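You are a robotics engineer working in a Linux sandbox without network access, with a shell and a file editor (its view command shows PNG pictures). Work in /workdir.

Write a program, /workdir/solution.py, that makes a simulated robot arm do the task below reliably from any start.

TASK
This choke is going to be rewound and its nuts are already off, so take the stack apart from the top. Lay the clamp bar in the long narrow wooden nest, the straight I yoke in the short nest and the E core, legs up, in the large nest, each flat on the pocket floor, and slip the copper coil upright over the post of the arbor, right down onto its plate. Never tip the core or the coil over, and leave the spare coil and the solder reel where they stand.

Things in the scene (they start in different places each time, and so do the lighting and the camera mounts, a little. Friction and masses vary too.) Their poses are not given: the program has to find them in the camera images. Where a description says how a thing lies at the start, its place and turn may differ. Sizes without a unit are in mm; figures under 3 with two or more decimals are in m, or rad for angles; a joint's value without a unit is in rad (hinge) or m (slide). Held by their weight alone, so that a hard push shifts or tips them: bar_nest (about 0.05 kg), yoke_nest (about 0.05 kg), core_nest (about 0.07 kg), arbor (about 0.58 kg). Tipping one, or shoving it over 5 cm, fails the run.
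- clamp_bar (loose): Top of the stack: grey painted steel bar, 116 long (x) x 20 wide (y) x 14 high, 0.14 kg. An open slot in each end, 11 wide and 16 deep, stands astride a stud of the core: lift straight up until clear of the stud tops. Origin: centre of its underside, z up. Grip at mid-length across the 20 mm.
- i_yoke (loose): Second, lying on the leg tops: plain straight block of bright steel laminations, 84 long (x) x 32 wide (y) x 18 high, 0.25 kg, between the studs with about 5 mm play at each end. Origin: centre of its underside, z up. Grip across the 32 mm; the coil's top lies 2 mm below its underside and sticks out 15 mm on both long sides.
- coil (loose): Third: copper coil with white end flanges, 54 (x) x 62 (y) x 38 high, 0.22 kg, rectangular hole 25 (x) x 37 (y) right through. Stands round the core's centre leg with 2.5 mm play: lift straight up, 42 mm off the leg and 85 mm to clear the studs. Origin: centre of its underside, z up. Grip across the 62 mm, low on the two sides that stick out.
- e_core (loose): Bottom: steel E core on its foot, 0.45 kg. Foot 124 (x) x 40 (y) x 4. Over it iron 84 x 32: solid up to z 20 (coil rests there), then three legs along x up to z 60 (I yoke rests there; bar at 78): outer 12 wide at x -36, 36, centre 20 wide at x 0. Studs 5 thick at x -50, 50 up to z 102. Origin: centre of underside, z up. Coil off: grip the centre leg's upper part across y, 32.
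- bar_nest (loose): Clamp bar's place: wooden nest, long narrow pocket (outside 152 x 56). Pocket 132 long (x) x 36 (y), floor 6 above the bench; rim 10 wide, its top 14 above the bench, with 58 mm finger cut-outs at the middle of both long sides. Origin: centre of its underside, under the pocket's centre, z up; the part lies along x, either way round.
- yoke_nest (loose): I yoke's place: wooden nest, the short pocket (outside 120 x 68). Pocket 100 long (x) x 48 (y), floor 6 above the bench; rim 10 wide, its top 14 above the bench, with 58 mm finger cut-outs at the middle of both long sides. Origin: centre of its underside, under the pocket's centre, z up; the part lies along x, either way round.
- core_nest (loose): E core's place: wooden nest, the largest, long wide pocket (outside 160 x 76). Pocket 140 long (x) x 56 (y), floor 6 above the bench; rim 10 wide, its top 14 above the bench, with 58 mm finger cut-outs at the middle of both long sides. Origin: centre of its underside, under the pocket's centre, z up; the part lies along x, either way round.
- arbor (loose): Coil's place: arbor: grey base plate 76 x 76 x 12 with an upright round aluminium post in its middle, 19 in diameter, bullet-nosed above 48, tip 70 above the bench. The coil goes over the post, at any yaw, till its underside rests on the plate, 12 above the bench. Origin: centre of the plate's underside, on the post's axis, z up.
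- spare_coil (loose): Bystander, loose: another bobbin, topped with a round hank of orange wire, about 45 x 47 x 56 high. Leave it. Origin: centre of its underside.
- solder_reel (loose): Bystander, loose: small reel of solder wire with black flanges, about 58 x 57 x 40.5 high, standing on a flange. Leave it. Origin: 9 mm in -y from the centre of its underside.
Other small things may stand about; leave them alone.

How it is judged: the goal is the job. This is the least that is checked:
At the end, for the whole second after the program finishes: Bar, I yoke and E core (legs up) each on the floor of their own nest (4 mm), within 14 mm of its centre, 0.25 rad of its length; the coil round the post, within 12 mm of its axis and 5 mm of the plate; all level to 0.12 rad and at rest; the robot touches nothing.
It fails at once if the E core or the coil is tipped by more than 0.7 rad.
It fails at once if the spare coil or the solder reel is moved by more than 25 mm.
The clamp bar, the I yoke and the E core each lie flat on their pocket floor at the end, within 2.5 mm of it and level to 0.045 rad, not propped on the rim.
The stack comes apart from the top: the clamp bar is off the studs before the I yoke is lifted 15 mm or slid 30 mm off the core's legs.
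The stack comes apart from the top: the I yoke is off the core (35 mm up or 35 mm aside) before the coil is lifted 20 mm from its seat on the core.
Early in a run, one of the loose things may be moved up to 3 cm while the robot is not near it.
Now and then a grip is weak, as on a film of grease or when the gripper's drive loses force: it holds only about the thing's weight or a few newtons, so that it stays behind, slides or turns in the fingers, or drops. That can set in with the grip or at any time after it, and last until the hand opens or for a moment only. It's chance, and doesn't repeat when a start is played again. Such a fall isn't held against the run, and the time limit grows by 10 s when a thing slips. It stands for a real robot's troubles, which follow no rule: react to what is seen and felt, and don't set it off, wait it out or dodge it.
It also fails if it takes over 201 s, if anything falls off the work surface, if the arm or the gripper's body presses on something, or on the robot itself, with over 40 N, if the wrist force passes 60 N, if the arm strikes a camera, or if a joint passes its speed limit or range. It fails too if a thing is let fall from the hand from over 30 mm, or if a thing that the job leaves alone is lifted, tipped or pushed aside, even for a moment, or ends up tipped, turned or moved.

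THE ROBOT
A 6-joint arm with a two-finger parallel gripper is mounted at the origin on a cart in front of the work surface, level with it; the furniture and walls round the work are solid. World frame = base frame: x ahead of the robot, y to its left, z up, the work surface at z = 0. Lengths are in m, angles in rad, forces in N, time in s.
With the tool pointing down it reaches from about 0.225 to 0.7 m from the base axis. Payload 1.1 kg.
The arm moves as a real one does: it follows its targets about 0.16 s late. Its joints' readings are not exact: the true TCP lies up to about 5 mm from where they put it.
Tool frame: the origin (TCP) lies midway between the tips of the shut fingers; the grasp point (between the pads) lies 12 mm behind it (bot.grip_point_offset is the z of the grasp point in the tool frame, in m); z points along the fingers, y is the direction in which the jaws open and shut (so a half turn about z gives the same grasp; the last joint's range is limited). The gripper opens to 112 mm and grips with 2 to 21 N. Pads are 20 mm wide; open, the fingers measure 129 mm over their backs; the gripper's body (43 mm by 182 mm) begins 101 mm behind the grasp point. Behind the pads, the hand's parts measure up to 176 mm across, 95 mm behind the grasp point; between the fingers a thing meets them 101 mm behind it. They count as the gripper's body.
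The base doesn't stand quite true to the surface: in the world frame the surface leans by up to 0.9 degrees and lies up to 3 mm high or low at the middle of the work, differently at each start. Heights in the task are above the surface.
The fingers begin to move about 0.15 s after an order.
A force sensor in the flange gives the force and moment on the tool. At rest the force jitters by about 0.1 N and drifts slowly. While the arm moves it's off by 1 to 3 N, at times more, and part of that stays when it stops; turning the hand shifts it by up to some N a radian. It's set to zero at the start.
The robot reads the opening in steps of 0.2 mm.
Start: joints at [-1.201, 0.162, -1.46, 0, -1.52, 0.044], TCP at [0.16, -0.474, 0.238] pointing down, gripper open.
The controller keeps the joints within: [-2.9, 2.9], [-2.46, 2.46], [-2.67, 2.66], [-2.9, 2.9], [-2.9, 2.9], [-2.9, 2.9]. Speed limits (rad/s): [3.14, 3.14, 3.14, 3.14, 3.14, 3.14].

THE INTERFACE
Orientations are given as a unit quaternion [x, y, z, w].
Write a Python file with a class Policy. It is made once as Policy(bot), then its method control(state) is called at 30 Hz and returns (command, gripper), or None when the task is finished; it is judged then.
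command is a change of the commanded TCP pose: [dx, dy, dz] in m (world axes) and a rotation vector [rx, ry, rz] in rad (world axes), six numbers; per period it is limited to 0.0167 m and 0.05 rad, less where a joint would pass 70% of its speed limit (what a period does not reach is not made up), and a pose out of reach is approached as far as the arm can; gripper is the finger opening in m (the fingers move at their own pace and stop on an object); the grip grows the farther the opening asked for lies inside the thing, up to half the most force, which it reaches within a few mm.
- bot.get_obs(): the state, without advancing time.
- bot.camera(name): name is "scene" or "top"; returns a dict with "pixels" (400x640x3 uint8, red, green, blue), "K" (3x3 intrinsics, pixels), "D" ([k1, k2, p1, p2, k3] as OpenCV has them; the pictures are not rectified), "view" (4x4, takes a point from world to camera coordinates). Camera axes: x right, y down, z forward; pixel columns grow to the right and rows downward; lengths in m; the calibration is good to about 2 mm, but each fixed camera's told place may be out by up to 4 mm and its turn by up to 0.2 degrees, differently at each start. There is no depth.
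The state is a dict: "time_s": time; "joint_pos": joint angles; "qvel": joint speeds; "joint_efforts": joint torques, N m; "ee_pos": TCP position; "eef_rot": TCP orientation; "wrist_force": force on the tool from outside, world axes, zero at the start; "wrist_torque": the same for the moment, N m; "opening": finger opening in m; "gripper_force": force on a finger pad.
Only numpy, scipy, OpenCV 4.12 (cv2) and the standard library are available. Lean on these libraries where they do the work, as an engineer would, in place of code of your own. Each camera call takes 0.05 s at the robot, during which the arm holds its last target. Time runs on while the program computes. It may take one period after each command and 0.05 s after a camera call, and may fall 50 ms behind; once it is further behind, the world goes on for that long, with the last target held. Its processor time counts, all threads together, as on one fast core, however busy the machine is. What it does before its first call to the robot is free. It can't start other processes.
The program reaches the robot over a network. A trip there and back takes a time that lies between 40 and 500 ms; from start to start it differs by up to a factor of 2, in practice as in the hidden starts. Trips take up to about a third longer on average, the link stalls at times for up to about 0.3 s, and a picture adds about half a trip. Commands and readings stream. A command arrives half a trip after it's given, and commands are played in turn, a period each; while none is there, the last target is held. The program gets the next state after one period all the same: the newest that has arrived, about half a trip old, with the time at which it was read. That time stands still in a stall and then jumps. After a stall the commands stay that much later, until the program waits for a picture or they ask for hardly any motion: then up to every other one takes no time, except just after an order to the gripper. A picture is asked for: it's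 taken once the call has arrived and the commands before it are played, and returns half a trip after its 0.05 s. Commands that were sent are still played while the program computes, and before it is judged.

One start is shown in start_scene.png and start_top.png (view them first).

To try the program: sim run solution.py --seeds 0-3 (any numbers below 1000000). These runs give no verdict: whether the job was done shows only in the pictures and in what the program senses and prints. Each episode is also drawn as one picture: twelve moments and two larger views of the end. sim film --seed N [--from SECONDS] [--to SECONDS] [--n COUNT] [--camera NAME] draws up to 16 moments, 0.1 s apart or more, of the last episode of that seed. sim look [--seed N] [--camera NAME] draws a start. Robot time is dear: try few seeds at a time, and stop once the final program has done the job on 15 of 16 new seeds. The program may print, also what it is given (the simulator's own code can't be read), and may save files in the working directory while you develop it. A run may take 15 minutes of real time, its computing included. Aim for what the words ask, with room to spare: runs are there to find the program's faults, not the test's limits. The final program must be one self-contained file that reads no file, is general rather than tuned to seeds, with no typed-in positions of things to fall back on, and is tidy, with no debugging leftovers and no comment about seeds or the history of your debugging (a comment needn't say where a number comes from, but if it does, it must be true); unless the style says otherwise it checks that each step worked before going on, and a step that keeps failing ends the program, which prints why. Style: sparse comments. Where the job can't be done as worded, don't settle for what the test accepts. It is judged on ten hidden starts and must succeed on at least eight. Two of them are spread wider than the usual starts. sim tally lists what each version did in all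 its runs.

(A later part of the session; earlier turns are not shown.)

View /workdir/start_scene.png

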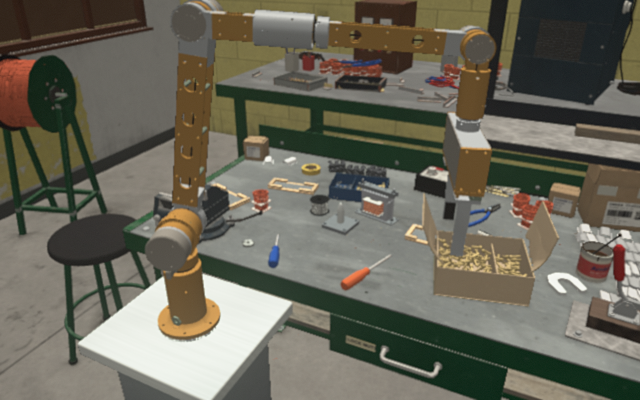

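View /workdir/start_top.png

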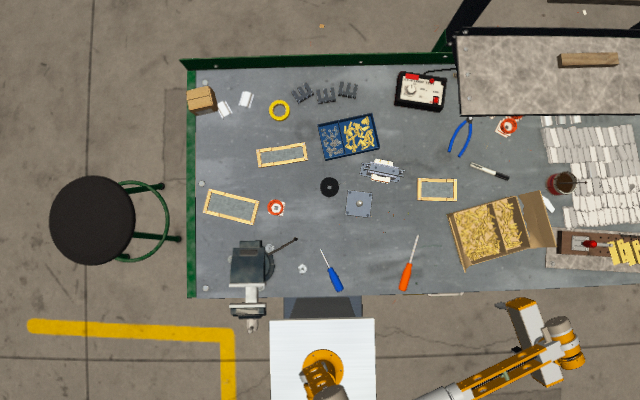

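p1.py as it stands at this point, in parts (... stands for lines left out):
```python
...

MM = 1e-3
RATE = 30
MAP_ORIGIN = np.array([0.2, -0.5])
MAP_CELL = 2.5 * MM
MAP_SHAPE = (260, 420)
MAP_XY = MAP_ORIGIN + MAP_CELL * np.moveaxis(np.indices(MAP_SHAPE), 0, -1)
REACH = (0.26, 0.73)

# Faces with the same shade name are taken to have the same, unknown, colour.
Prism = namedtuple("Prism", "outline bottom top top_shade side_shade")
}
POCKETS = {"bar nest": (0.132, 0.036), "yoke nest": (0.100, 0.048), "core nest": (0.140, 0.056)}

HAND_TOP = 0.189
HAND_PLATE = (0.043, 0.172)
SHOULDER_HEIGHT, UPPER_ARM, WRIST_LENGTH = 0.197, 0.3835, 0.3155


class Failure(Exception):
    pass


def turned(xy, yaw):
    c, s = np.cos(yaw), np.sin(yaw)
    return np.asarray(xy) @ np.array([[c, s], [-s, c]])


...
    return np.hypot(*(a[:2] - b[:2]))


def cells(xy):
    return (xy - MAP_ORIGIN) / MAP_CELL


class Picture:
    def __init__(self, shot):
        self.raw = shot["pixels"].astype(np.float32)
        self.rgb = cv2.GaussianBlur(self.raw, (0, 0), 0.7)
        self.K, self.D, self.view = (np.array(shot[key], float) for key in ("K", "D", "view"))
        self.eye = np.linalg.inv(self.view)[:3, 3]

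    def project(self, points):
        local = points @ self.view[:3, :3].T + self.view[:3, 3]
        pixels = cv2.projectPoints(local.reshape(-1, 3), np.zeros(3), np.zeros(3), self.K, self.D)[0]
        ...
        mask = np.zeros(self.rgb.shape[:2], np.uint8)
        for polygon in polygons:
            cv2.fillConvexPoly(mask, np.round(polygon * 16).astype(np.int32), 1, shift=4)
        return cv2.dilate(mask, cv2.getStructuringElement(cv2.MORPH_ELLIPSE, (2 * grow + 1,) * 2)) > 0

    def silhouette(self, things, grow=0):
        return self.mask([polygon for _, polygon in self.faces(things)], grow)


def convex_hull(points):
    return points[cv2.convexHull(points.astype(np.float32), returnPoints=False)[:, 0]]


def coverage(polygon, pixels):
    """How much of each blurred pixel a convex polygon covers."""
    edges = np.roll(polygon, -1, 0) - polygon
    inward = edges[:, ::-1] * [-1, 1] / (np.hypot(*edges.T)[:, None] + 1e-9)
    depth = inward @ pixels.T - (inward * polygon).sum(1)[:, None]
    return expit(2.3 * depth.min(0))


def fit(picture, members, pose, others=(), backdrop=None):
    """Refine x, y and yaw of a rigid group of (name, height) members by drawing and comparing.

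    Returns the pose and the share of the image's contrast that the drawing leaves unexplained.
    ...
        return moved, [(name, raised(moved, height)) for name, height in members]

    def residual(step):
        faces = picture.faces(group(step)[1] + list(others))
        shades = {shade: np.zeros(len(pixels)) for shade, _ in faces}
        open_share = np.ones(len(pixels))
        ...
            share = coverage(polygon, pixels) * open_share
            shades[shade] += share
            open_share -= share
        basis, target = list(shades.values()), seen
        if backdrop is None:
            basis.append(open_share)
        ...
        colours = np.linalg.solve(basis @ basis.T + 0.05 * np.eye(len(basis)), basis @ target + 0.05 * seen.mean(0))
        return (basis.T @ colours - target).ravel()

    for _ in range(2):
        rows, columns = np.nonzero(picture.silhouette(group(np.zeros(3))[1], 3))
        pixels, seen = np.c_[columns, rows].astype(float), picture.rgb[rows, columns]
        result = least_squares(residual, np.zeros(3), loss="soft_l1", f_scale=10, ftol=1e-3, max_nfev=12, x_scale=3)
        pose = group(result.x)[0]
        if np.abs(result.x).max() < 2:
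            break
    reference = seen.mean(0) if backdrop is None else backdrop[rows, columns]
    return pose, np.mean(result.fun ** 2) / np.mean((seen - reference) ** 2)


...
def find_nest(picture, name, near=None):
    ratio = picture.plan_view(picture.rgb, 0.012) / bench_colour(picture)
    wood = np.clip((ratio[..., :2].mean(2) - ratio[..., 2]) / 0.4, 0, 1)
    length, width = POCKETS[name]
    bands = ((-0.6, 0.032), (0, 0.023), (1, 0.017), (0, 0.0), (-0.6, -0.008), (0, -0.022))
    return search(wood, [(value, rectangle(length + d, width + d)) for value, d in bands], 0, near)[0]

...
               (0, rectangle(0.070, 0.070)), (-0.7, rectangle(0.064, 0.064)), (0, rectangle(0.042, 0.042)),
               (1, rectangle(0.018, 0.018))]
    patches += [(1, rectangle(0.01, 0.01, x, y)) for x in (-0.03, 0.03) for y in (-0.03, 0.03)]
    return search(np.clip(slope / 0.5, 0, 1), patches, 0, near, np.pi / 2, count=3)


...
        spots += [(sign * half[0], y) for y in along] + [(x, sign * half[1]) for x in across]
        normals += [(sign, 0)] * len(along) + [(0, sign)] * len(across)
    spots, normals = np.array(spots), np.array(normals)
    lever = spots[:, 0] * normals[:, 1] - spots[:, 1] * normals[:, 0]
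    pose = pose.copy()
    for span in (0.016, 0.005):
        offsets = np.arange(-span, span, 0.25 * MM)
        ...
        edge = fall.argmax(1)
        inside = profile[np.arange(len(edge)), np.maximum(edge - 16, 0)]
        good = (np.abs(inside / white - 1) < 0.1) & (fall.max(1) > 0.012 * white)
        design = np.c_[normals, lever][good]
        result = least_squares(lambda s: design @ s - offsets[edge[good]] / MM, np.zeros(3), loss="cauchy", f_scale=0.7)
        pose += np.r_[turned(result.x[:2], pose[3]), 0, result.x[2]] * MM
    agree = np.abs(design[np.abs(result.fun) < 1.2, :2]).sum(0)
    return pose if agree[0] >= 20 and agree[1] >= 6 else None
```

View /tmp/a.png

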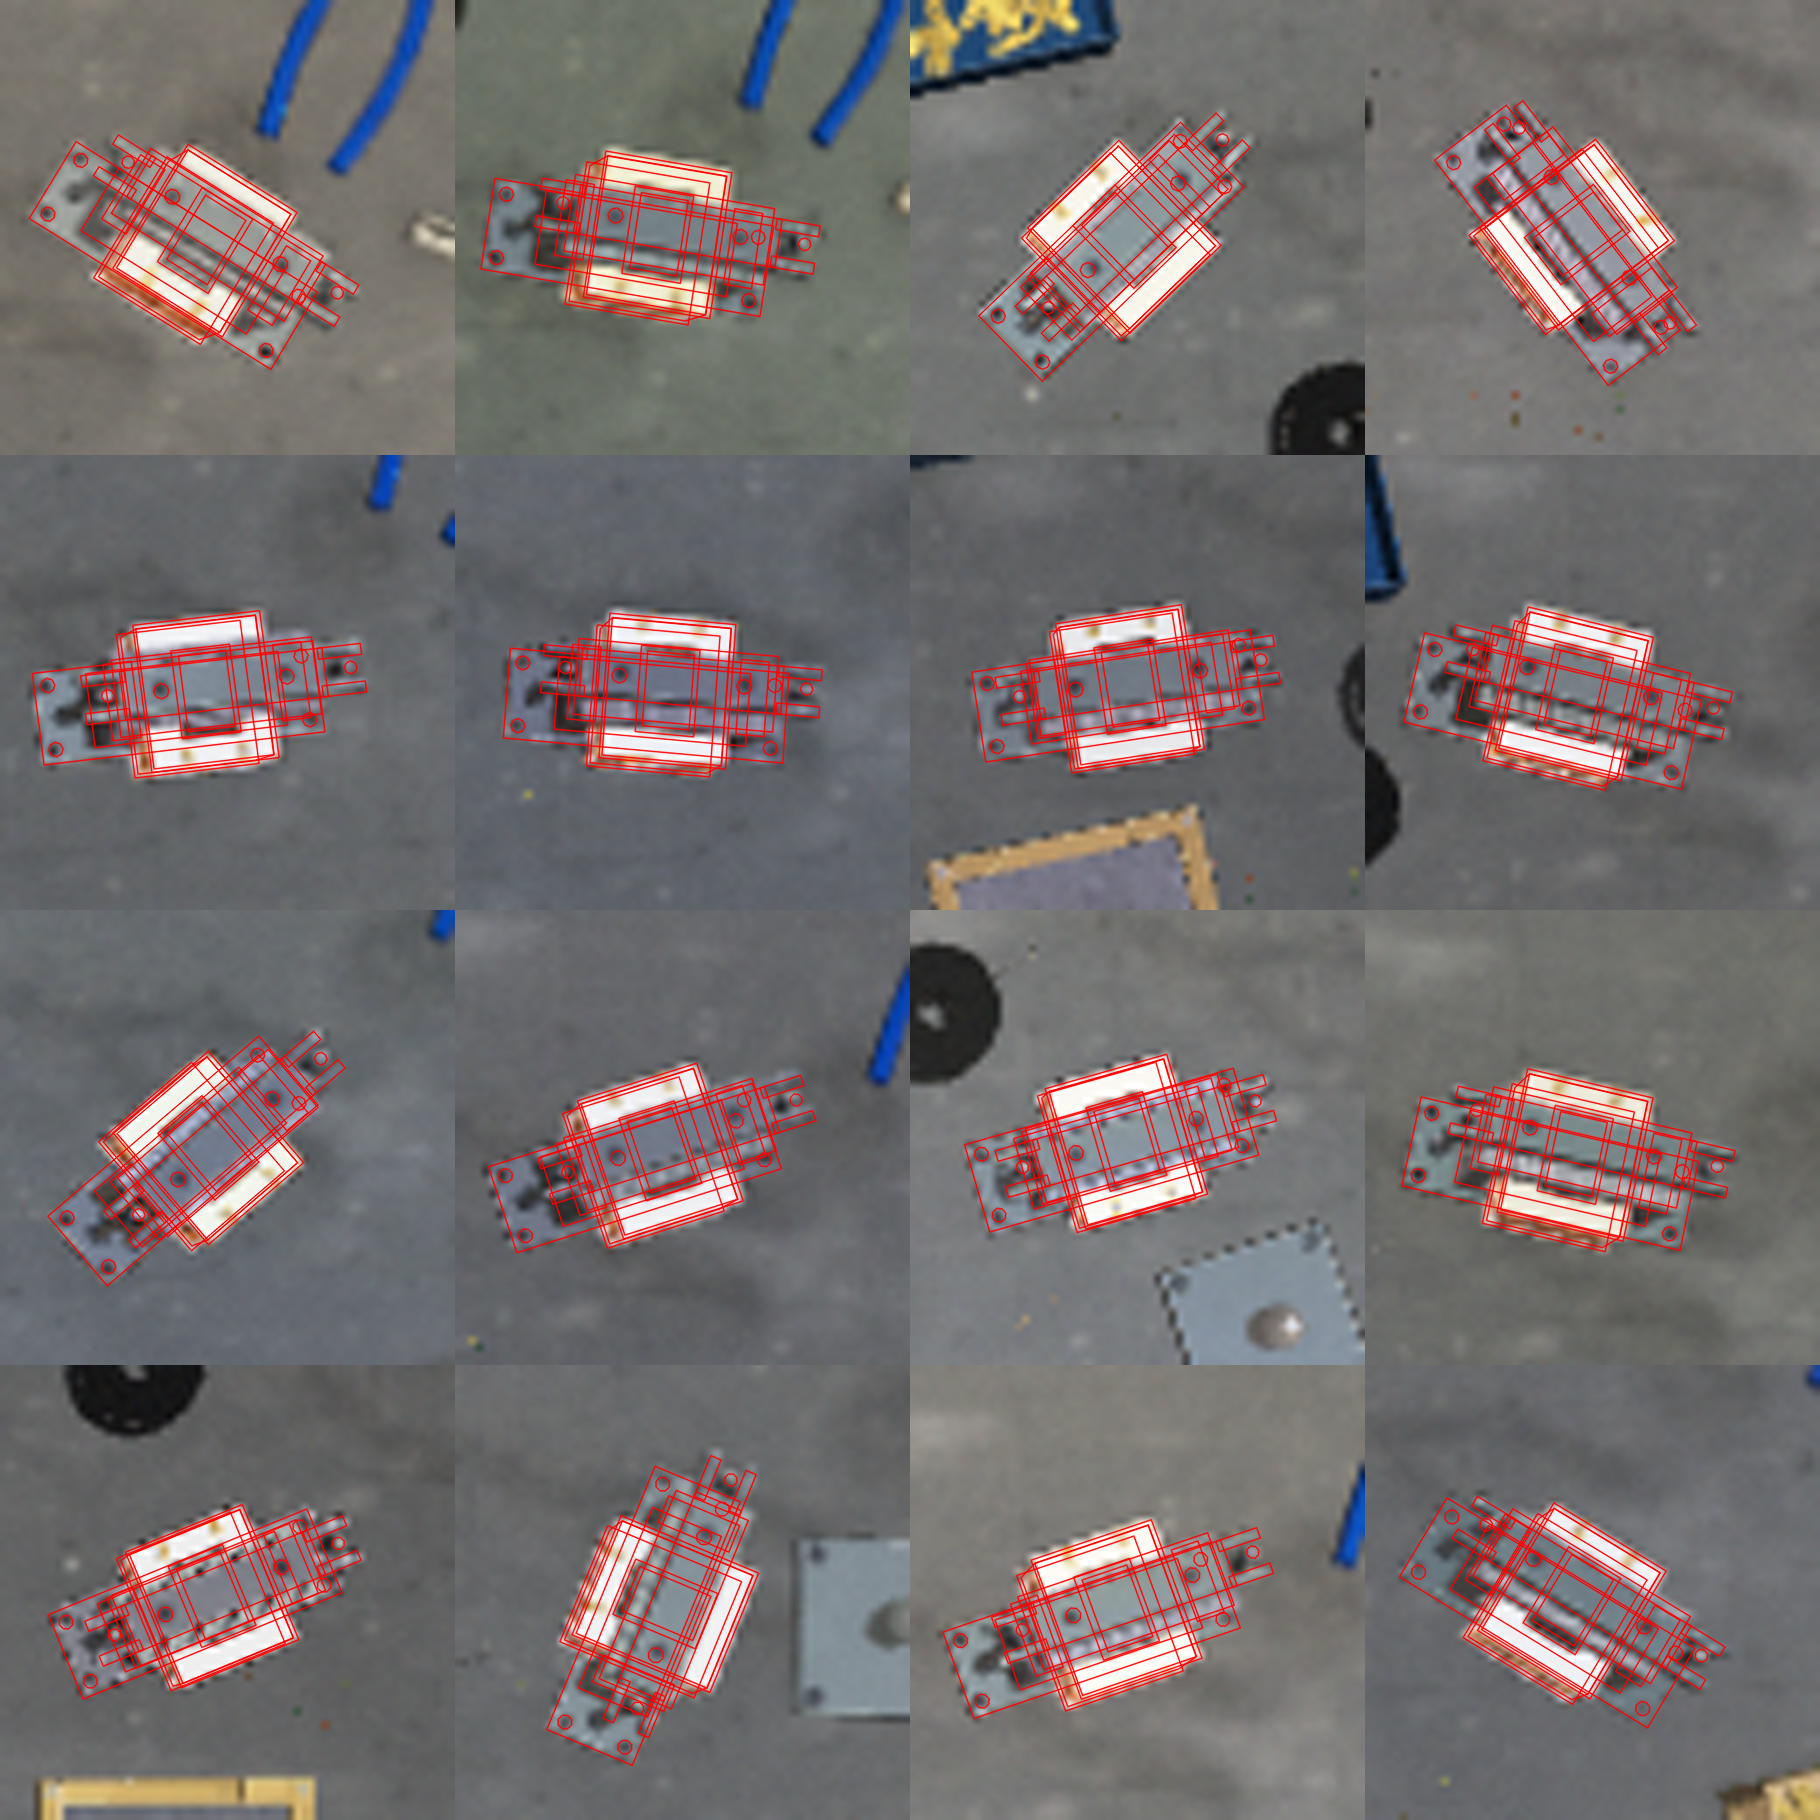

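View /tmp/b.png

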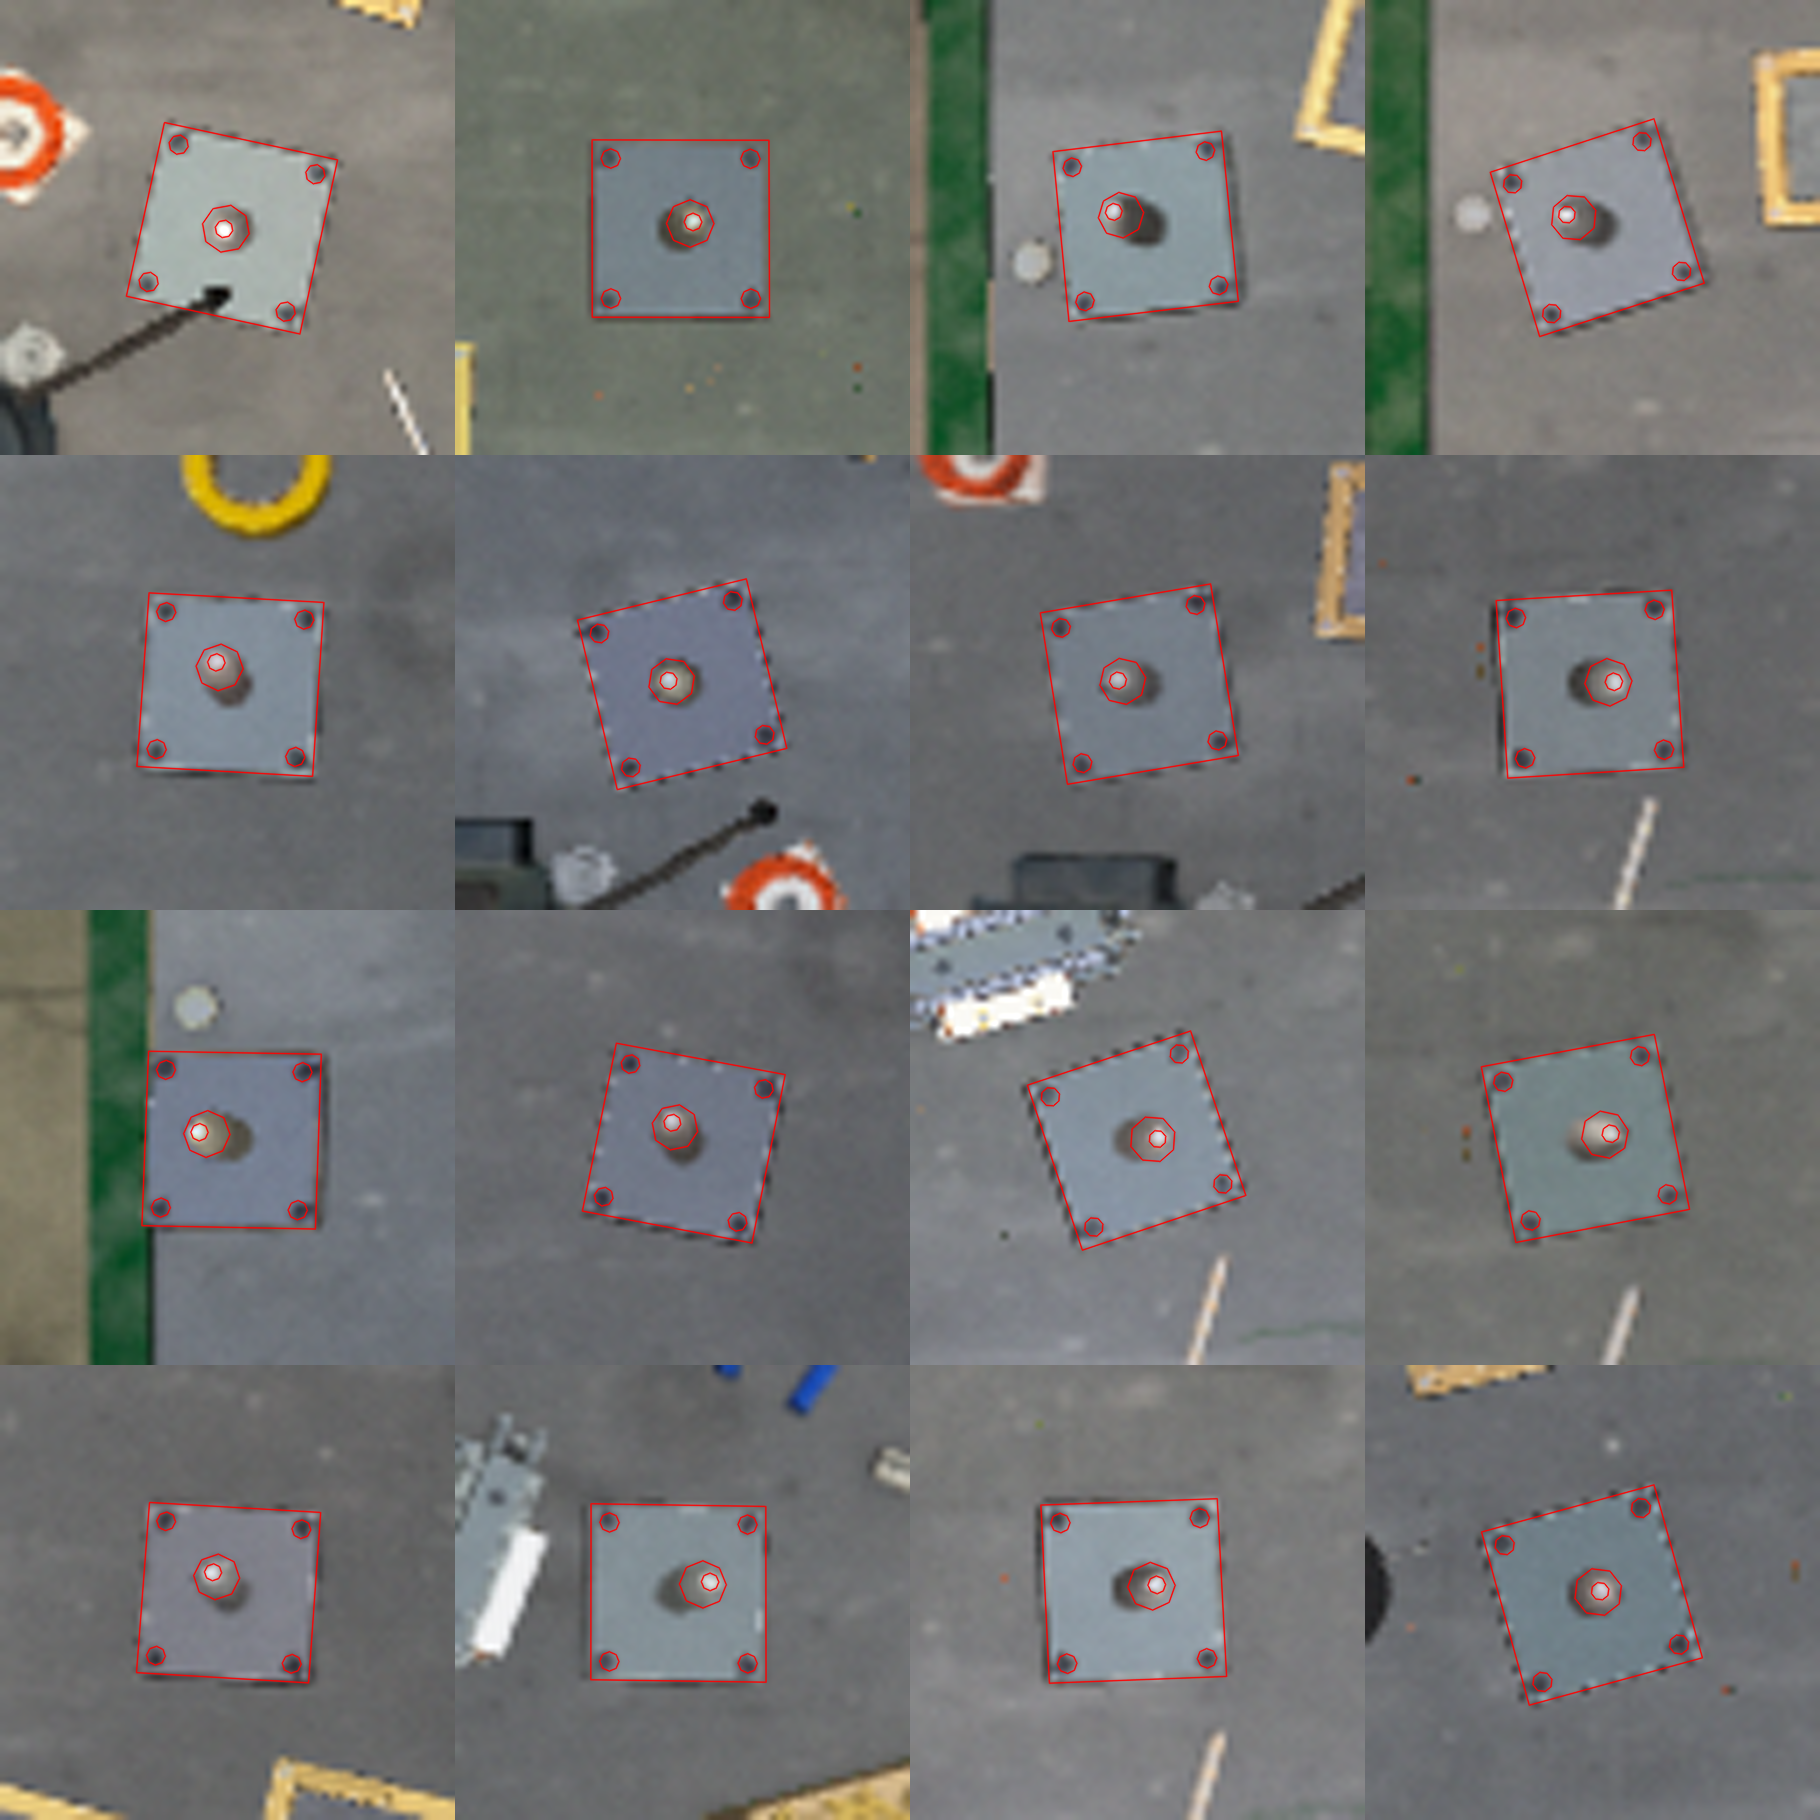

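```bash
cd /workdir; python3 - <<'E'
s=open('p1.py').read()
s=s.replace('''MAP_ORIGIN = np.array([0.2, -0.5])''','''MAP_ORIGIN = np.array([0.2, -0.56])''').replace("MAP_SHAPE = (260, 420)","MAP_SHAPE = (260, 420)")
s=s.replace('''def cells(xy):
    return (xy - MAP_ORIGIN) / MAP_CELL
''','''def around(pose, radius):
    return np.linalg.norm(MAP_XY - pose[:2], axis=2) < radius


def disc(radius):
    return cv2.getStructuringElement(cv2.MORPH_ELLIPSE, (2 * int(radius) + 1,) * 2)


def paint(grid, xy, value):
    corners = (xy[:, :2] - MAP_ORIGIN)[:, ::-1] / MAP_CELL
    cv2.fillConvexPoly(grid, np.round(corners * 16).astype(np.int32), value, shift=4)


def under(grid, length, width, poses):
    """Map values under a rectangle at each of the poses, the back half first."""
    x, y = np.meshgrid(*(np.linspace(-size / 2, size / 2, int(size / 0.012) * 2 + 2) for size in (length, width)),
                       indexing="ij")
    poses = np.asarray(poses)[..., None, :]
    spots = poses[..., 0] + 1j * poses[..., 1] + (x + 1j * y).ravel() * np.exp(1j * poses[..., 3])
    index = [(spots.real - MAP_ORIGIN[0]) / MAP_CELL, (spots.imag - MAP_ORIGIN[1]) / MAP_CELL]
    return ndimage.map_coordinates(grid, index, order=0, cval=TALL)


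class Plane:
    """A quantity that varies linearly over the bench, estimated from few samples and a prior."""

    def __init__(self, level, slope, noise):
        self.information = np.diag([noise / level, noise / slope, noise / slope]) ** 2
        self.evidence = np.zeros(3)

    @staticmethod
    def terms(pose):
        return np.array([1, pose[0] - np.mean(REACH), pose[1]])

    def add(self, pose, value):
        self.information = self.information + np.outer(self.terms(pose), self.terms(pose))
        self.evidence = self.evidence + self.terms(pose) * value

    def __call__(self, pose):
        return self.terms(pose) @ np.linalg.solve(self.information, self.evidence)
''')
s=s.replace('''        self.eye = np.linalg.inv(self.view)[:3, 3]
''','''        self.eye = np.linalg.inv(self.view)[:3, 3]
        self.visible = np.ones(self.rgb.shape[:2], bool)
''')
s=s.replace("cv2.getStructuringElement(cv2.MORPH_ELLIPSE, (2 * grow + 1,) * 2)) > 0","disc(grow)) > 0")
s=s.replace('''for _, polygon in self.faces(things)], grow)
''','''for _, polygon in self.faces(things)], grow)

    def hide_arm(self, tcp, joints):
        cube = np.array([[x, y, z] for x in (-1, 1) for y in (-1, 1) for z in (-1, 1)])
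        heading = np.array([np.cos(joints[0]), np.sin(joints[0]), 0])
        left = np.array([-heading[1], heading[0], 0])
        wrist = tcp[:3] + [0, 0, WRIST_LENGTH]
        elbow = UPPER_ARM * np.sin(joints[1]) * heading + [0, 0, SHOULDER_HEIGHT + UPPER_ARM * np.cos(joints[1])]
        body = [placed(rectangle(0.05, 0.19), tcp, z) for z in (0.1, HAND_TOP)]
        fingers = [placed(rectangle(0.03, 0.13), tcp, z) for z in (0, 0.1)]
        links = [(tcp[:3] + [0, 0, HAND_TOP], wrist), (wrist, wrist + 0.06 * left), (wrist + 0.035 * left, elbow)]
        solids = [body, fingers] + [[end + 0.033 * cube for end in link] for link in links]
        self.visible &= ~self.mask([convex_hull(self.project(np.vstack(solid))) for solid in solids], 2)

    def changed_since(self, earlier, level):
        return (np.abs(self.rgb - earlier.rgb).max(2) > level) & self.visible & earlier.visible
''')
s=s.replace("others=(), backdrop=None):","others=()):")
a=s.index("        basis, target = list");b=s.index("    for _ in range(2):\n        rows")
s=s[:a]+'''        basis = np.array([*shades.values(), open_share])
        colours = np.linalg.solve(basis @ basis.T + 0.05 * np.eye(len(basis)), basis @ seen)
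        return (basis.T @ colours - seen).ravel()

    others = [(name, other) for name, other in others if distance(other, pose) < 0.15]
'''+s[b:]
s=s.replace("np.zeros(3))[1], 3))","np.zeros(3))[1], 3) & picture.visible)")
s=s.replace("        result = least_squares(residual,","        seen = seen - seen.mean(0)\n        result = least_squares(residual,").replace("+ list(others)","+ others")
s=s.replace('''    reference = seen.mean(0) if backdrop is None else backdrop[rows, columns]
''','').replace("np.mean((seen - reference) ** 2)","np.mean(seen ** 2)")
s=s.replace('''        self.raw = shot["pixels"].astype(np.float32)
        self.rgb = cv2.GaussianBlur(self.raw, (0, 0), 0.7)''','''        self.rgb = cv2.GaussianBlur(shot["pixels"].astype(np.float32), (0, 0), 0.7)''')
s=s.replace('''    length, width = POCKETS[name]
''','''    wood *= picture.plan_view(picture.visible.astype(np.float32), 0.012)
    length, width = POCKETS[name]
''').replace("near, np.pi / 2, count=3)","near, np.pi / 2)[0]")
s=s.replace('''    lever = spots[:, 0] * normals[:, 1] - spots[:, 1] * normals[:, 0]
''','').replace("np.c_[normals, lever][good]","normals[good]\n        if np.abs(design).sum(0).min() < 4:\n            return None").replace('/ MM, np.zeros(3), loss="cauchy"','/ MM, np.zeros(2), loss="cauchy"').replace("pose += np.r_[turned(result.x[:2], pose[3]), 0, result.x[2]] * MM","pose[:2] += turned(result.x, pose[3]) * MM").replace("< 1.2, :2]).sum(0)","< 1.5]).sum(0)").replace("agree[0] >= 20 and agree[1] >= 6","agree[0] >= 15 and agree[1] >= 5")
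s=s.replace("REACH = (0.26, 0.73)\n","""REACH = (0.26, 0.74)
LOOK_POSE = np.array([0.27, -0.04, 0.22, -np.pi / 2])
TRAVEL_HEIGHT = 0.2
LOW, TALL = 0.06, 0.17  # assumed heights of small and of large clutter
ATTEMPTS = 5
""")
s=s.replace("class Failure(Exception):\n    pass\n",'''class Failure(Exception):
    """The job cannot go on."""


class Setback(Exception):
    """This attempt went wrong; look again and retry."""
''')
s+='''class Scene:
    """Where things are, in the camera's version of the world, and how that maps to the arm's."""

    def __init__(self, picture):
        self.picture = picture
        self.bench = Plane(5 * MM, 0.008, 1 * MM)
        self.skew = [Plane(6 * MM, 0.006, 0.7 * MM) for _ in "xy"]
        self.poses = {}
        self.stacked = list(PARTS)
        for name in (*POCKETS, "arbor"):
            if not self.find_goal(picture, name):
                raise Failure(f"cannot find the {name}")
        self.find_stack()

    def others(self, *names):
        return [(name, pose) for name, pose in self.poses.items() if name not in names]

    def arm_minus_camera(self, pose):
        return -np.array([self.skew[0](pose), self.skew[1](pose), 0, 0])

    def for_arm(self, name):
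        return self.poses[name] + self.arm_minus_camera(self.poses[name])

    def level(self, pose, height=0.0):
        return self.picture.at_height(pose, self.bench(pose) + height)

    def add_hand_sighting(self, picture, tcp):
        seen = find_hand(picture, tcp - self.arm_minus_camera(tcp))
        if seen is not None:
            for plane, value in zip(self.skew, seen - tcp):
                plane.add(tcp, value)
        return seen is not None

    def add_bench_height(self, pose, z):
        heights = {name: other[2] - self.bench(other) for name, other in self.poses.items()}
        self.bench.add(pose, z)
        self.poses = {name: self.level(other, heights[name]) for name, other in self.poses.items()}

    def has_moved(self, picture, *names):
        outline = picture.silhouette([(name, self.poses[name]) for name in names], 2)
        return np.count_nonzero(picture.changed_since(self.picture, 20) & outline) > 25

    def find_goal(self, picture, name):
        near = around(self.poses[name], 0.06) if name in self.poses else None
        score, pose = find_arbor(picture, near) if name == "arbor" else find_nest(picture, name, near)
        if score < (0.4 if name == "arbor" or near is None else 0.25):
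            return False
        self.poses[name] = fit(picture, [(name, 0)], self.level(pose), self.others(name))[0]
        return True

    def find_stack(self):
        """Fit what is left of the stack as one piece."""
        pose = self.poses.get("core")
        if "bar" in self.stacked:
            score, pose = find_stack(self.picture, None if pose is None else around(pose, 0.06))
            if score < 0.5:
                raise Failure("cannot find the choke")
        members = [(name, PARTS[name].seat) for name in self.stacked]
        pose = fit(self.picture, members, self.level(pose), self.others(*self.stacked))[0]
        self.poses.update((name, raised(pose, seat)) for name, seat in members)

    def refine(self, name):
        self.poses[name], misfit = fit(self.picture, [(name, 0)], self.poses[name], self.others(name))
        return misfit

    def update(self, picture, handled=None, released_at=None):
        """Take in a clear view; the handled part may be anywhere."""
        moved = [name for name in (*POCKETS, "arbor") if self.has_moved(picture, name)]
        earlier, self.picture = self.picture, picture
        if handled:
            self.find_part(handled, earlier, released_at)
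        for name in moved:
            if name == "arbor" and distance(self.poses["coil"], self.poses[name]) < 0.05:
                self.refine(name)
            else:
                self.find_goal(picture, name)
        if self.stacked:
            self.find_stack()
        if handled:
            self.refine(handled)

    def find_part(self, name, earlier, released_at):
        part, picture, old = PARTS[name], self.picture, self.poses[name]
        change = picture.changed_since(earlier, 8)
        was_here = picture.silhouette([(name, old)], 1)
        top = min(part.height, 0.04)
        fresh = picture.plan_view((change & ~was_here).astype(np.float32), top)
        patches = [(-0.5, rectangle(part.length + 0.03, part.width + 0.03)),
                   (0, rectangle(part.length + 0.012, part.width + 0.012)), (1, rectangle(part.length, part.width))]
        score, found = search(fresh, patches, top)[0]
        starts = [] if released_at is None else [released_at]
        if score > 0.45:
            starts = [start for start in starts if distance(start, found) < 0.02] or [raised(found, -top)]
        elif not starts:
            either = picture.plan_view((change | was_here).astype(np.float32), old[2] + top)
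            matches = search(fresh + either, patches, old[2] + top, around(old, 0.1), count=3)
            starts = [old] + [raised(pose, -top) for _, pose in matches]
        if name == "coil" and starts[0] is not released_at:
            starts += [start + [0, 0, 0, np.pi / 2] for start in starts]
        heights = self.known_heights(name)
        fits = [fit(picture, [(name, 0)], self.resting(name, start, heights), self.others(name)) for start in starts]
        self.poses[name] = self.resting(name, min(fits, key=lambda item: item[1])[0], heights)
        if name in self.stacked and not self.is_seated(name, self.poses[name]):
            self.stacked.remove(name)

    def is_seated(self, name, pose):
        seat = raised(self.poses["core"], PARTS[name].seat)
        return (name != "core" and distance(self.picture.at_height(pose, seat[2]), seat) < 0.005
                and abs(wrapped(pose[3] - seat[3])) < 0.15)

    def resting(self, name, pose, heights):
        """Slide a part down its line of sight until something carries it."""
        part = PARTS[name]

        def lowered_to(height):
            top = self.level(raised(pose, min(part.height, 0.04)), height + min(part.height, 0.04))
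            return raised(top, -min(part.height, 0.04))

        for guess in (lowered_to(part.rest), lowered_to(part.seat)):
            if self.is_home(name, guess) or name in self.stacked and self.is_seated(name, guess):
                return lowered_to(part.rest if self.is_home(name, guess) else part.seat)
        for height in np.arange(0.104, 0, -0.002):
            support = under(heights, min(part.length, 0.09) - 0.008, part.width - 0.008, lowered_to(height))
            if support.reshape(2, -1).max(1).mean() >= height - MM:
                return lowered_to(height)
        return lowered_to(0)

    def is_home(self, name, pose=None):
        part = PARTS[name]
        pose, goal = self.poses[name] if pose is None else pose, self.poses[part.goal]
        if name == "coil":
            return distance(pose, goal) < 0.012
        corners = turned(placed(rectangle(part.length, part.width), pose)[:, :2] - goal[:2], -goal[3])
        return np.all(np.abs(corners) < np.array(POCKETS[part.goal]) / 2 - 0.5 * MM)

    def known_heights(self, without):
        heights = np.zeros(MAP_SHAPE, np.float32)
        for name, pose in self.others(without):
            own = np.zeros_like(heights)
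            for prism in MODELS[name]:
                paint(own, placed(prism.outline, pose), pose[2] - self.bench(pose) + prism.top)
            if name in POCKETS:
                own[own > 0] = RIM_HEIGHT
                paint(own, placed(rectangle(*POCKETS[name]), pose), FLOOR_HEIGHT)
            if name == "arbor":
                own[own > 0.03] = POST_HEIGHT
            heights = np.maximum(heights, own)
        return heights

    def clutter_heights(self):
        """Assumed heights of whatever is neither bench nor part of the job."""
        picture = self.picture
        ratio = np.log((picture.rgb + 5) / (bench_colour(picture) + 5))
        odd = (np.abs(ratio.mean(2)) > 0.45) | (np.ptp(ratio, axis=2) > 0.25)
        odd &= ~picture.silhouette(self.others(), 3)
        blobs = cv2.morphologyEx(picture.plan_view(odd.astype(np.uint8), 0), cv2.MORPH_CLOSE, disc(2))
        _, labels, stats, _ = cv2.connectedComponentsWithStats(cv2.morphologyEx(blobs, cv2.MORPH_OPEN, disc(3)))
        heights = np.where(stats[:, cv2.CC_STAT_AREA] * MAP_CELL ** 2 > 0.08 ** 2, TALL, LOW)
        heights[0] = 0
        return heights[labels].astype(np.float32)

    def route(self, name, start, end):
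        """Poses of the part's underside for a low carry that keeps off other things where it can."""
        part = PARTS[name]
        size = np.array([part.length, max(part.width, part.grip_width + 0.02)]) + 0.02
        clutter = self.clutter_heights()
        clutter = np.maximum(cv2.dilate(clutter, disc(2)), cv2.dilate(LOW * (clutter == LOW), disc(8))).astype("f4")
        for pose in (start, end):
            spared = clutter.copy()
            paint(spared, placed(rectangle(*size + 0.01), pose), 0)
            clutter = np.where(clutter > LOW, spared, clutter)
        heights = np.maximum(cv2.dilate(self.known_heights(name), disc(2)), clutter)

        steps = np.linspace(0, 1, 36)
        line = start + steps[:, None] * (end - start)
        aside = turned(end[:2] - start[:2], np.pi / 2) / max(distance(start, end), 0.25)
        bends = np.linspace(-0.12, 0.12, 9)
        knots = [[0, a, b, 0] for a in bends for b in bends]
        paths = line + CubicSpline([0, 0.3, 0.7, 1], knots, axis=1, bc_type="natural")(steps)[..., None] * [*aside, 0, 0]
        need = under(heights, *size, paths).max(2)
        radius = np.linalg.norm(paths[..., :2], axis=2)
        strides = np.linalg.norm(np.gradient(paths[..., :2], axis=1), axis=2)
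        toll = 1 + 60 * need + 50 * ((radius > REACH[1] - 0.03) | (radius < REACH[0] + 0.08))
        best = np.argmin((toll * strides).sum(1))
        path, run = paths[best], np.cumsum(strides[best])
        gaps = np.maximum(np.abs(run[:, None] - run) - 0.02, 0)
        overlap = min(part.height, 0.06) - part.grip
        path[:, 2] = (need[best] - gaps).max(1) + 0.018 + 0.6 * overlap + [self.bench(pose) for pose in path]
        return path

    def coil_yaw(self, yaw):
        """The hand's yaw at the arbor that leaves the most room, preferring a small turn."""
        heights = np.maximum(self.known_heights("coil"), self.clutter_heights())
        heights[around(self.poses["arbor"], 0.02)] = 0
        poses = np.tile(self.poses["arbor"], (13, 1))
        poses[:, 3] = yaw + np.linspace(-np.pi / 2, np.pi / 2, 13)
        cost = 0.02 * np.abs(poses[:, 3] - yaw)
        cost += 5 * (under(heights, 0.05, 0.125, poses) > 0.02).mean(1)
        cost += (under(heights, 0.08, 0.23, poses) > 0.11).mean(1)
        return poses[cost.argmin(), 3]

    def free_spot(self, name, near):
        heights = np.maximum(self.known_heights(name), self.clutter_heights())
        room = ndimage.distance_transform_edt(heights == 0) * MAP_CELL
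        reach = np.linalg.norm(MAP_XY, axis=2)
        cost = np.linalg.norm(MAP_XY - near[:2], axis=2) - 20 * np.minimum(room, 0.07)
        cost[(reach < REACH[0] + 0.1) | (reach > REACH[1] - 0.06)] = np.inf
        xy = MAP_XY[np.unravel_index(cost.argmin(), MAP_SHAPE)]
        return np.r_[xy, self.bench(xy), near[3]]


class Arm:
    """Motions, as generators that yield one command per period. The tool always points down."""

    def __init__(self, bot):
        self.bot = bot
        self.state = bot.get_obs()
        self.opening = self.state["opening"]
        self.target = np.r_[self.state["ee_pos"], self.heading()]
        self.held_width = None

    def rotation(self):
        return Rotation.from_quat(self.state["eef_rot"])

    def heading(self):
        x_axis = self.rotation().apply([1, 0, 0])
        return np.arctan2(x_axis[1], x_axis[0])

    def pose(self):
        return np.r_[self.state["ee_pos"], self.target[3] + wrapped(self.heading() - self.target[3], 2 * np.pi)]

    def step(self, target):
        change, self.target = target - self.target, np.array(target)
        yield np.r_[change[:3], 0, 0, change[3]]
        if self.held_width and self.state["opening"] < self.held_width - 0.005:
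            self.held_width = None
            raise Setback("it slipped out of the fingers")

    def wait(self, seconds, until=lambda: False):
        for _ in range(round(seconds * RATE)):
            if until():
                return True
            yield from self.step(self.target)
        return False

    def settle(self):
        def still():
            return np.abs(self.state["qvel"]).max() < 0.02 and np.abs(self.pose() - self.target)[:3].max() < 0.003

        yield from self.wait(2, still)

    def align(self):
        """Make the target agree with the readings and the tool point straight down; only in free air."""
        self.target = self.pose()
        down = Rotation.from_euler("xz", [np.pi, self.target[3]])
        yield np.r_[0, 0, 0, np.clip((down * self.rotation().inv()).as_rotvec(), -0.02, 0.02)]

    def follow(self, poses, speed, blend=0.25):
        poses = np.vstack([self.target, poses])
        legs = np.diff(poses, axis=0)
        stretch = np.clip(np.linalg.norm(poses[:, :2], axis=1) - 0.62, 0, None) * 6 + 1
        durations = np.maximum(np.linalg.norm(legs[:, :3], axis=1) / speed * np.maximum(stretch[1:], stretch[:-1]),
                               np.abs(legs[:, 3]) / 0.9)
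        times = np.r_[0, np.cumsum(durations + 1e-6)] * RATE
        width = round(blend * RATE) | 1
        ticks = np.arange(1 - width, times[-1] + width)
        track = np.array([np.interp(ticks, times, column) for column in poses.T]).T
        for _ in range(2):
            track = ndimage.uniform_filter1d(track, width, axis=0, mode="nearest")
        for target in track[1:]:
            yield from self.step(target)

    def at_height(self, z):
        return np.r_[self.target[:2], z, self.target[3]]

    def travel(self, pose):
        z = max(TRAVEL_HEIGHT, pose[2])
        yield from self.follow([self.at_height(max(z, self.target[2])), np.r_[pose[:2], z, pose[3]], pose], 0.3)

    def lower(self, z, force, lead=0.004, speed=0.015):
        """Go down to z or until something pushes back; returns the height of the touch, or None.

        The target never leads the last reading by much, which bounds the force however late the readings are.
        """
        yield from self.settle()
        samples = []
        for _ in range(5):
            samples.append(self.state["wrist_force"][2])
            yield from self.step(self.target)
        rest, sag = np.median(samples), self.target[2] - self.pose()[2]
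        pressed = 0
        for _ in range(25 * RATE):
            height = self.pose()[2]
            pressed = pressed + 1 if self.state["wrist_force"][2] - rest > force else 0
            if pressed >= 2:
                return height
            if height + sag < z + 0.4 * MM:
                return None
            next_z = max(z, self.target[2] - speed / RATE, height + sag - lead)
            yield from self.step(self.at_height(min(next_z, self.target[2])))
            if self.target[2] <= z and height + sag < z + 1.5 * MM and np.abs(self.state["qvel"]).max() < 0.004:
                return None
        return self.pose()[2]

    def set_opening(self, opening):
        self.held_width = None
        self.opening = opening
        yield from self.wait(2.5, lambda: abs(self.state["opening"] - opening) < 0.002)

    def grip(self, width):
        self.opening = width - 0.012
        history = []

        def closed():
            history.append((self.state["time_s"], self.state["opening"]))
            recent = [opening for time, opening in history if time > history[-1][0] - 0.2]
            stopped = len(set(history[-5:])) > 3 and np.ptp(recent) < 0.3 * MM
            return stopped and history[-1][1] < history[0][1] - 0.004

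        yield from self.wait(3, closed)
        if abs(self.state["opening"] - width) > 0.0035:
            raise Setback(f"the fingers closed to {self.state['opening'] / MM:.0f} mm")
        self.held_width = self.state["opening"]

    def look(self):
        yield from self.wait(0.3)
        picture = Picture(self.bot.camera("top"))
        self.state = self.bot.get_obs()
        if np.abs(self.state["qvel"]).max() > 0.02:
            yield from self.settle()
            picture = Picture(self.bot.camera("top"))
            self.state = self.bot.get_obs()
        picture.hide_arm(self.pose(), self.state["joint_pos"])
        return picture


def wrist_has_room(pose):
    return abs(np.arctan2(pose[1], pose[0]) - pose[3]) < 2.7


class Policy:
    def __init__(self, bot):
        self.arm = Arm(bot)
        self.scene = None
        self.released_at = None
        self.job = self.run()

    def control(self, state):
        self.arm.state = state
        command = next(self.job, None)
        return None if command is None else (command, self.arm.opening)

    def say(self, text):
        print(f"{self.arm.state['time_s']:6.1f} s  {text}")

    def run(self):
        try:
            self.scene = Scene((yield from self.clear_view()))
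            yield from self.calibrate()
            for name in PARTS:
                yield from self.put_away(name)
            astray = [name for name in PARTS if not self.scene.is_home(name)]
            if astray:
                raise Failure(f"out of place at the end: {', '.join(astray)}")
            self.say("done")
        except Failure as failure:
            self.say(f"giving up: {failure}")

    def clear_view(self):
        yield from self.arm.travel(LOOK_POSE)
        picture = yield from self.arm.look()
        yield from self.arm.align()
        return picture

    def hand_yaws(self, pick, place):
        """Of the equivalent yaws for picking and placing, those that the wrist reaches with the least turning."""
        pairs = [(pick + [0, 0, 0, i * np.pi], place + [0, 0, 0, j * np.pi])
                 for i in range(-3, 3) for j in range(-3, 3)]
        return min((pair for pair in pairs if all(map(wrist_has_room, pair))),
                   key=lambda pair: abs(pair[0][3] - LOOK_POSE[3]) + 3 * abs(pair[1][3] - pair[0][3]))

    def hover(self, name, yaw):
        """Bring the hand over a part and sight it there; says whether that worked."""
        scene, pose = self.scene, self.scene.for_arm(name)
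        yield from self.arm.travel(np.r_[pose[:2], scene.bench(pose) + 0.135, yaw])
        picture = yield from self.arm.look()
        if scene.has_moved(picture, name, *scene.stacked):
            raise Setback("it has moved")
        return scene.add_hand_sighting(picture, self.arm.pose())

    def calibrate(self):
        """Sight the hand over the stack and touch the top of the bar with shut fingers."""
        arm, scene = self.arm, self.scene
        top = PARTS["bar"].seat + PARTS["bar"].height
        arm.opening = 0.0
        for _ in range(ATTEMPTS):
            try:
                yield from self.sight_hand()
                pose = scene.for_arm("bar")
                yield from arm.follow([np.r_[pose[:2], top + 0.015, arm.target[3]]], 0.1)
                touch = yield from arm.lower(top - 0.014, 3, lead=0.005)
                yield from arm.follow([arm.at_height(top + 0.02)], 0.1, 0.1)
                if touch is None:
                    raise Setback("the fingers did not touch the bar")
                scene.add_bench_height(pose, touch - top)
                return
            except Setback as setback:
                self.say(f"calibration: {setback}")
            finally:
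                pass
            scene.update((yield from self.clear_view()))
        raise Failure("cannot calibrate against the stack")

    def sight_hand(self):
        if not (yield from self.hover("bar", LOOK_POSE[3])):
            raise Setback("the hand is not seen")

    def put_away(self, name):
        scene = self.scene
        if name == "bar":
            scene.update((yield from self.clear_view()))
        for _ in range(ATTEMPTS):
            self.released_at, seated = None, False
            try:
                seated = yield from self.transfer(name)
            except Setback as setback:
                self.say(f"{name}: {setback}")
                yield from self.arm.set_opening(PARTS[name].grip_width + 0.02)
            scene.update((yield from self.clear_view()), name, self.released_at)
            if scene.is_home(name) and (seated or name != "coil"):
                off = distance(scene.poses[name], scene.poses[PARTS[name].goal])
                self.say(f"{name} is in place, {off / MM:.1f} mm off centre")
                return
        raise Failure(f"the {name} is not in place after {ATTEMPTS} attempts")

    def transfer(self, name):
        """Pick a part up and set it down at its goal; says whether it was felt to land at the right height."""
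        arm, scene, part = self.arm, self.scene, PARTS[name]
        scene.refine(name)
        goal = scene.poses[part.goal].copy()
        if name == "coil":
            goal[3] = scene.coil_yaw(scene.poses[name][3])
        start, goal = self.hand_yaws(scene.poses[name], goal)
        path = scene.route(name, start, goal)

        arm.opening = part.grip_width + 0.02
        yield from self.hover(name, start[3])
        pose = np.r_[scene.for_arm(name)[:3], start[3]]
        yield from arm.follow([np.r_[pose[:2], arm.target[2] - 0.01, pose[3]],
                               raised(pose, min(part.height, 0.06) + 0.008)], 0.12, 0.2)
        touch = yield from arm.lower(pose[2] + part.grip, 4, lead=0.008, speed=0.04)
        if touch is not None:
            yield from arm.follow([arm.at_height(touch + 0.002)], 0.05, 0.1)
        yield from arm.grip(part.grip_width)
        grip = arm.pose()[2] - pose[2]

        yield from self.carry(path, grip)
        picture = yield from arm.look()
        scene.add_hand_sighting(picture, arm.pose())
        held = raised(arm.pose() - scene.arm_minus_camera(goal), -grip)
        picture.visible &= ~picture.silhouette([(name, held)], 4)
        if name != "coil" and scene.has_moved(picture, part.goal):
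            self.say(f"the {part.goal} has moved")
            scene.find_goal(picture, part.goal)
            goal[3] += wrapped(scene.poses[part.goal][3] - goal[3])
        goal = raised(np.r_[scene.for_arm(part.goal)[:3], goal[3]], part.rest)
        yield from arm.follow([np.r_[goal[:2], arm.target[2], goal[3]]], 0.05, 0.12)

        if name == "coil":
            tip = goal[2] - part.rest + POST_HEIGHT + grip
            yield from arm.follow([arm.at_height(tip + 0.008)], 0.08, 0.15)
            if (yield from arm.lower(tip - 0.026, 6, lead=0.006, speed=0.025)) is not None:
                yield from self.set_aside(name, grip)
                raise Setback("it would not go over the post")
        error = yield from self.set_down(name, goal, grip)
        if abs(error) < 0.007:
            scene.add_bench_height(goal, goal[2] - part.rest + error)
        return abs(error) < 0.007

    def carry(self, path, grip):
        arm = self.arm
        path = np.array([raised(pose + self.scene.arm_minus_camera(pose), grip) for pose in path])
        yield from arm.follow([arm.at_height(path[0, 2])], 0.08, 0.2)
        yield from arm.follow(path, 0.2)

    def set_down(self, name, pose, grip):
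        """Lower the part until it lands and let go; returns how much higher it landed than expected."""
        arm, part = self.arm, PARTS[name]
        yield from arm.follow([arm.at_height(min(arm.target[2], pose[2] + grip + 0.011))], 0.06, 0.15)
        touch = yield from arm.lower(pose[2] + grip - 0.02, part.weight + 3)
        if touch is None:
            touch = arm.pose()[2]
        yield from arm.follow([arm.at_height(touch - 0.3 * MM)], 0.03, 0.1)
        self.released_at = raised(arm.target - self.scene.arm_minus_camera(pose), -grip)
        yield from arm.set_opening(part.grip_width + 0.014)
        yield from arm.follow([arm.at_height(pose[2] + part.height + 0.02)], 0.15, 0.12)
        return touch - grip - pose[2]

    def set_aside(self, name, grip):
        here = raised(self.arm.target - self.scene.arm_minus_camera(self.arm.target), -grip)
        spot = self.scene.free_spot(name, here)
        yield from self.carry(self.scene.route(name, here, spot), grip)
        yield from self.set_down(name, spot, grip)
'''
s=s.replace("            finally:\n                pass\n","")
s=s.replace('''
HAND_TOP =''','''FLOOR_HEIGHT, RIM_HEIGHT, POST_HEIGHT = 0.006, 0.014, 0.070

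HAND_TOP =''')
open('solution.py','w').write(s)
E
cat > devtail.py <<'E'

import pickle as _pk, time as _tm
_P=Policy
class _Bot:
    def __init__(s,b,L): s.b=b; s.L=L
    def get_obs(s): return s.b.get_obs()
    def camera(s,n):
        c=s.b.camera(n); s.L['pics'].append((c,s.b.get_obs())); return c
_fh=find_hand
def find_hand(p,pose):
    r=_fh(p,pose); print('      hand',pose.round(3),None if r is None else ((r-pose)[:2]*1e3).round(1)); return r
_up=Scene.update
def _u(s,*a):
    old={k:v.copy() for k,v in s.poses.items()}; _up(s,*a); _L['scenes'].append((len(_L['pics'])-1,{k:v.copy() for k,v in s.poses.items()}))
    for k in old:
        if distance(old[k],s.poses[k])>.002: print('      moved',k,round(distance(old[k],s.poses[k])*1e3,1),s.poses[k].round(3))
Scene.update=_u
_ab=Scene.add_bench_height
def _a(s,p,z): print('      bench',p[:2].round(3),round(z*1e3,1),'pred',round(s.bench(p)*1e3,1)); _ab(s,p,z)
Scene.add_bench_height=_a
_L={'pics':[],'log':[],'scenes':[]}
class Policy(_P):
    def __init__(s,bot): super().__init__(_Bot(bot,_L)); s.id=None
    def save(s):
        if s.id is None: s.id='%.4f'%abs(_L['pics'][0][0]['view'][0,3]); print('id',s.id)
        _pk.dump(_L,open(f'data/run_{s.id}.pkl','wb'))
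    def say(s,t): super().say(t); s.save()
    def control(s,st):
        r=super().control(st); _L['log'].append((st,s.arm.target.copy(),s.arm.opening,s.arm.held_width))
        if r is None or np.abs(st['wrist_force']).max()>35 and len(_L['log'])%5==0: s.save()
        return r
E
cat > dev.sh <<'E'
cat solution.py devtail.py $2 > dev.py; sim run dev.py --seeds $1
E
time sh dev.sh 2
```

```text
seed 2: ran (94.27 s, 2.07 s of it while the program computed)
  peaks (forces smoothed over 0.04 s; joint_speed as a share of its limit): {'wrist_N': 11.13, 'joint_speed': 0.4}
  printed:
          hand [ 0.578 -0.185  0.135 -1.57 ] [3.4 3.1]
          bench [ 0.574 -0.188] 1.6 pred 0.0
          moved arbor 29.4 [0.597 0.337 0.001 0.088]
          hand [ 0.579 -0.187  0.137 -0.819] [-0.5 -0.5]
          hand [ 0.52  -0.008  0.071 -1.856] [-0.4  0.7]
          bench [ 0.518 -0.011] 2.7 pred 1.4
          moved bar 186.0 [ 0.519 -0.01   0.008 -1.856]
      29.2 s  bar is in place, 2.9 mm off centre
    id 0.0052
          hand [ 0.58  -0.187  0.137 -0.841] [-0.2  0.2]
          hand [ 0.408 -0.161  0.05  -1.796] [-0.3  0.1]
          bench [ 0.405 -0.164] 0.9 pred 2.1
          moved yoke 175.5 [ 0.406 -0.161  0.007 -1.789]
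      46.3 s  yoke is in place, 0.8 mm off centre
          hand [ 0.577 -0.184  0.137 -0.818] [-0.1 -0.3]
          hand [ 0.597  0.336  0.117 -1.605] [ 0.4 -1. ]
          bench [0.594 0.334] 7.9 pred 3.9
          moved coil 517.2 [ 0.597  0.333  0.019 -1.609]
      72.3 s  coil is in place, 2.3 mm off centre
          hand [ 0.577 -0.184  0.136 -0.828] [-0.1  0.1]
          hand [ 0.639  0.154  0.086 -1.833] [ 0.  -0.2]
          bench [0.636 0.152] 5.4 pred 5.5
          moved core 342.2 [ 0.639  0.153  0.011 -1.841]
      92.5 s  core is in place, 1.8 mm off centre
      92.5 s  done
seed 2 drawn, picture: /workdir/pics/film_21_2.png
1 run

real	1m18.562s
user	0m0.035s
sys	0m0.000s
```

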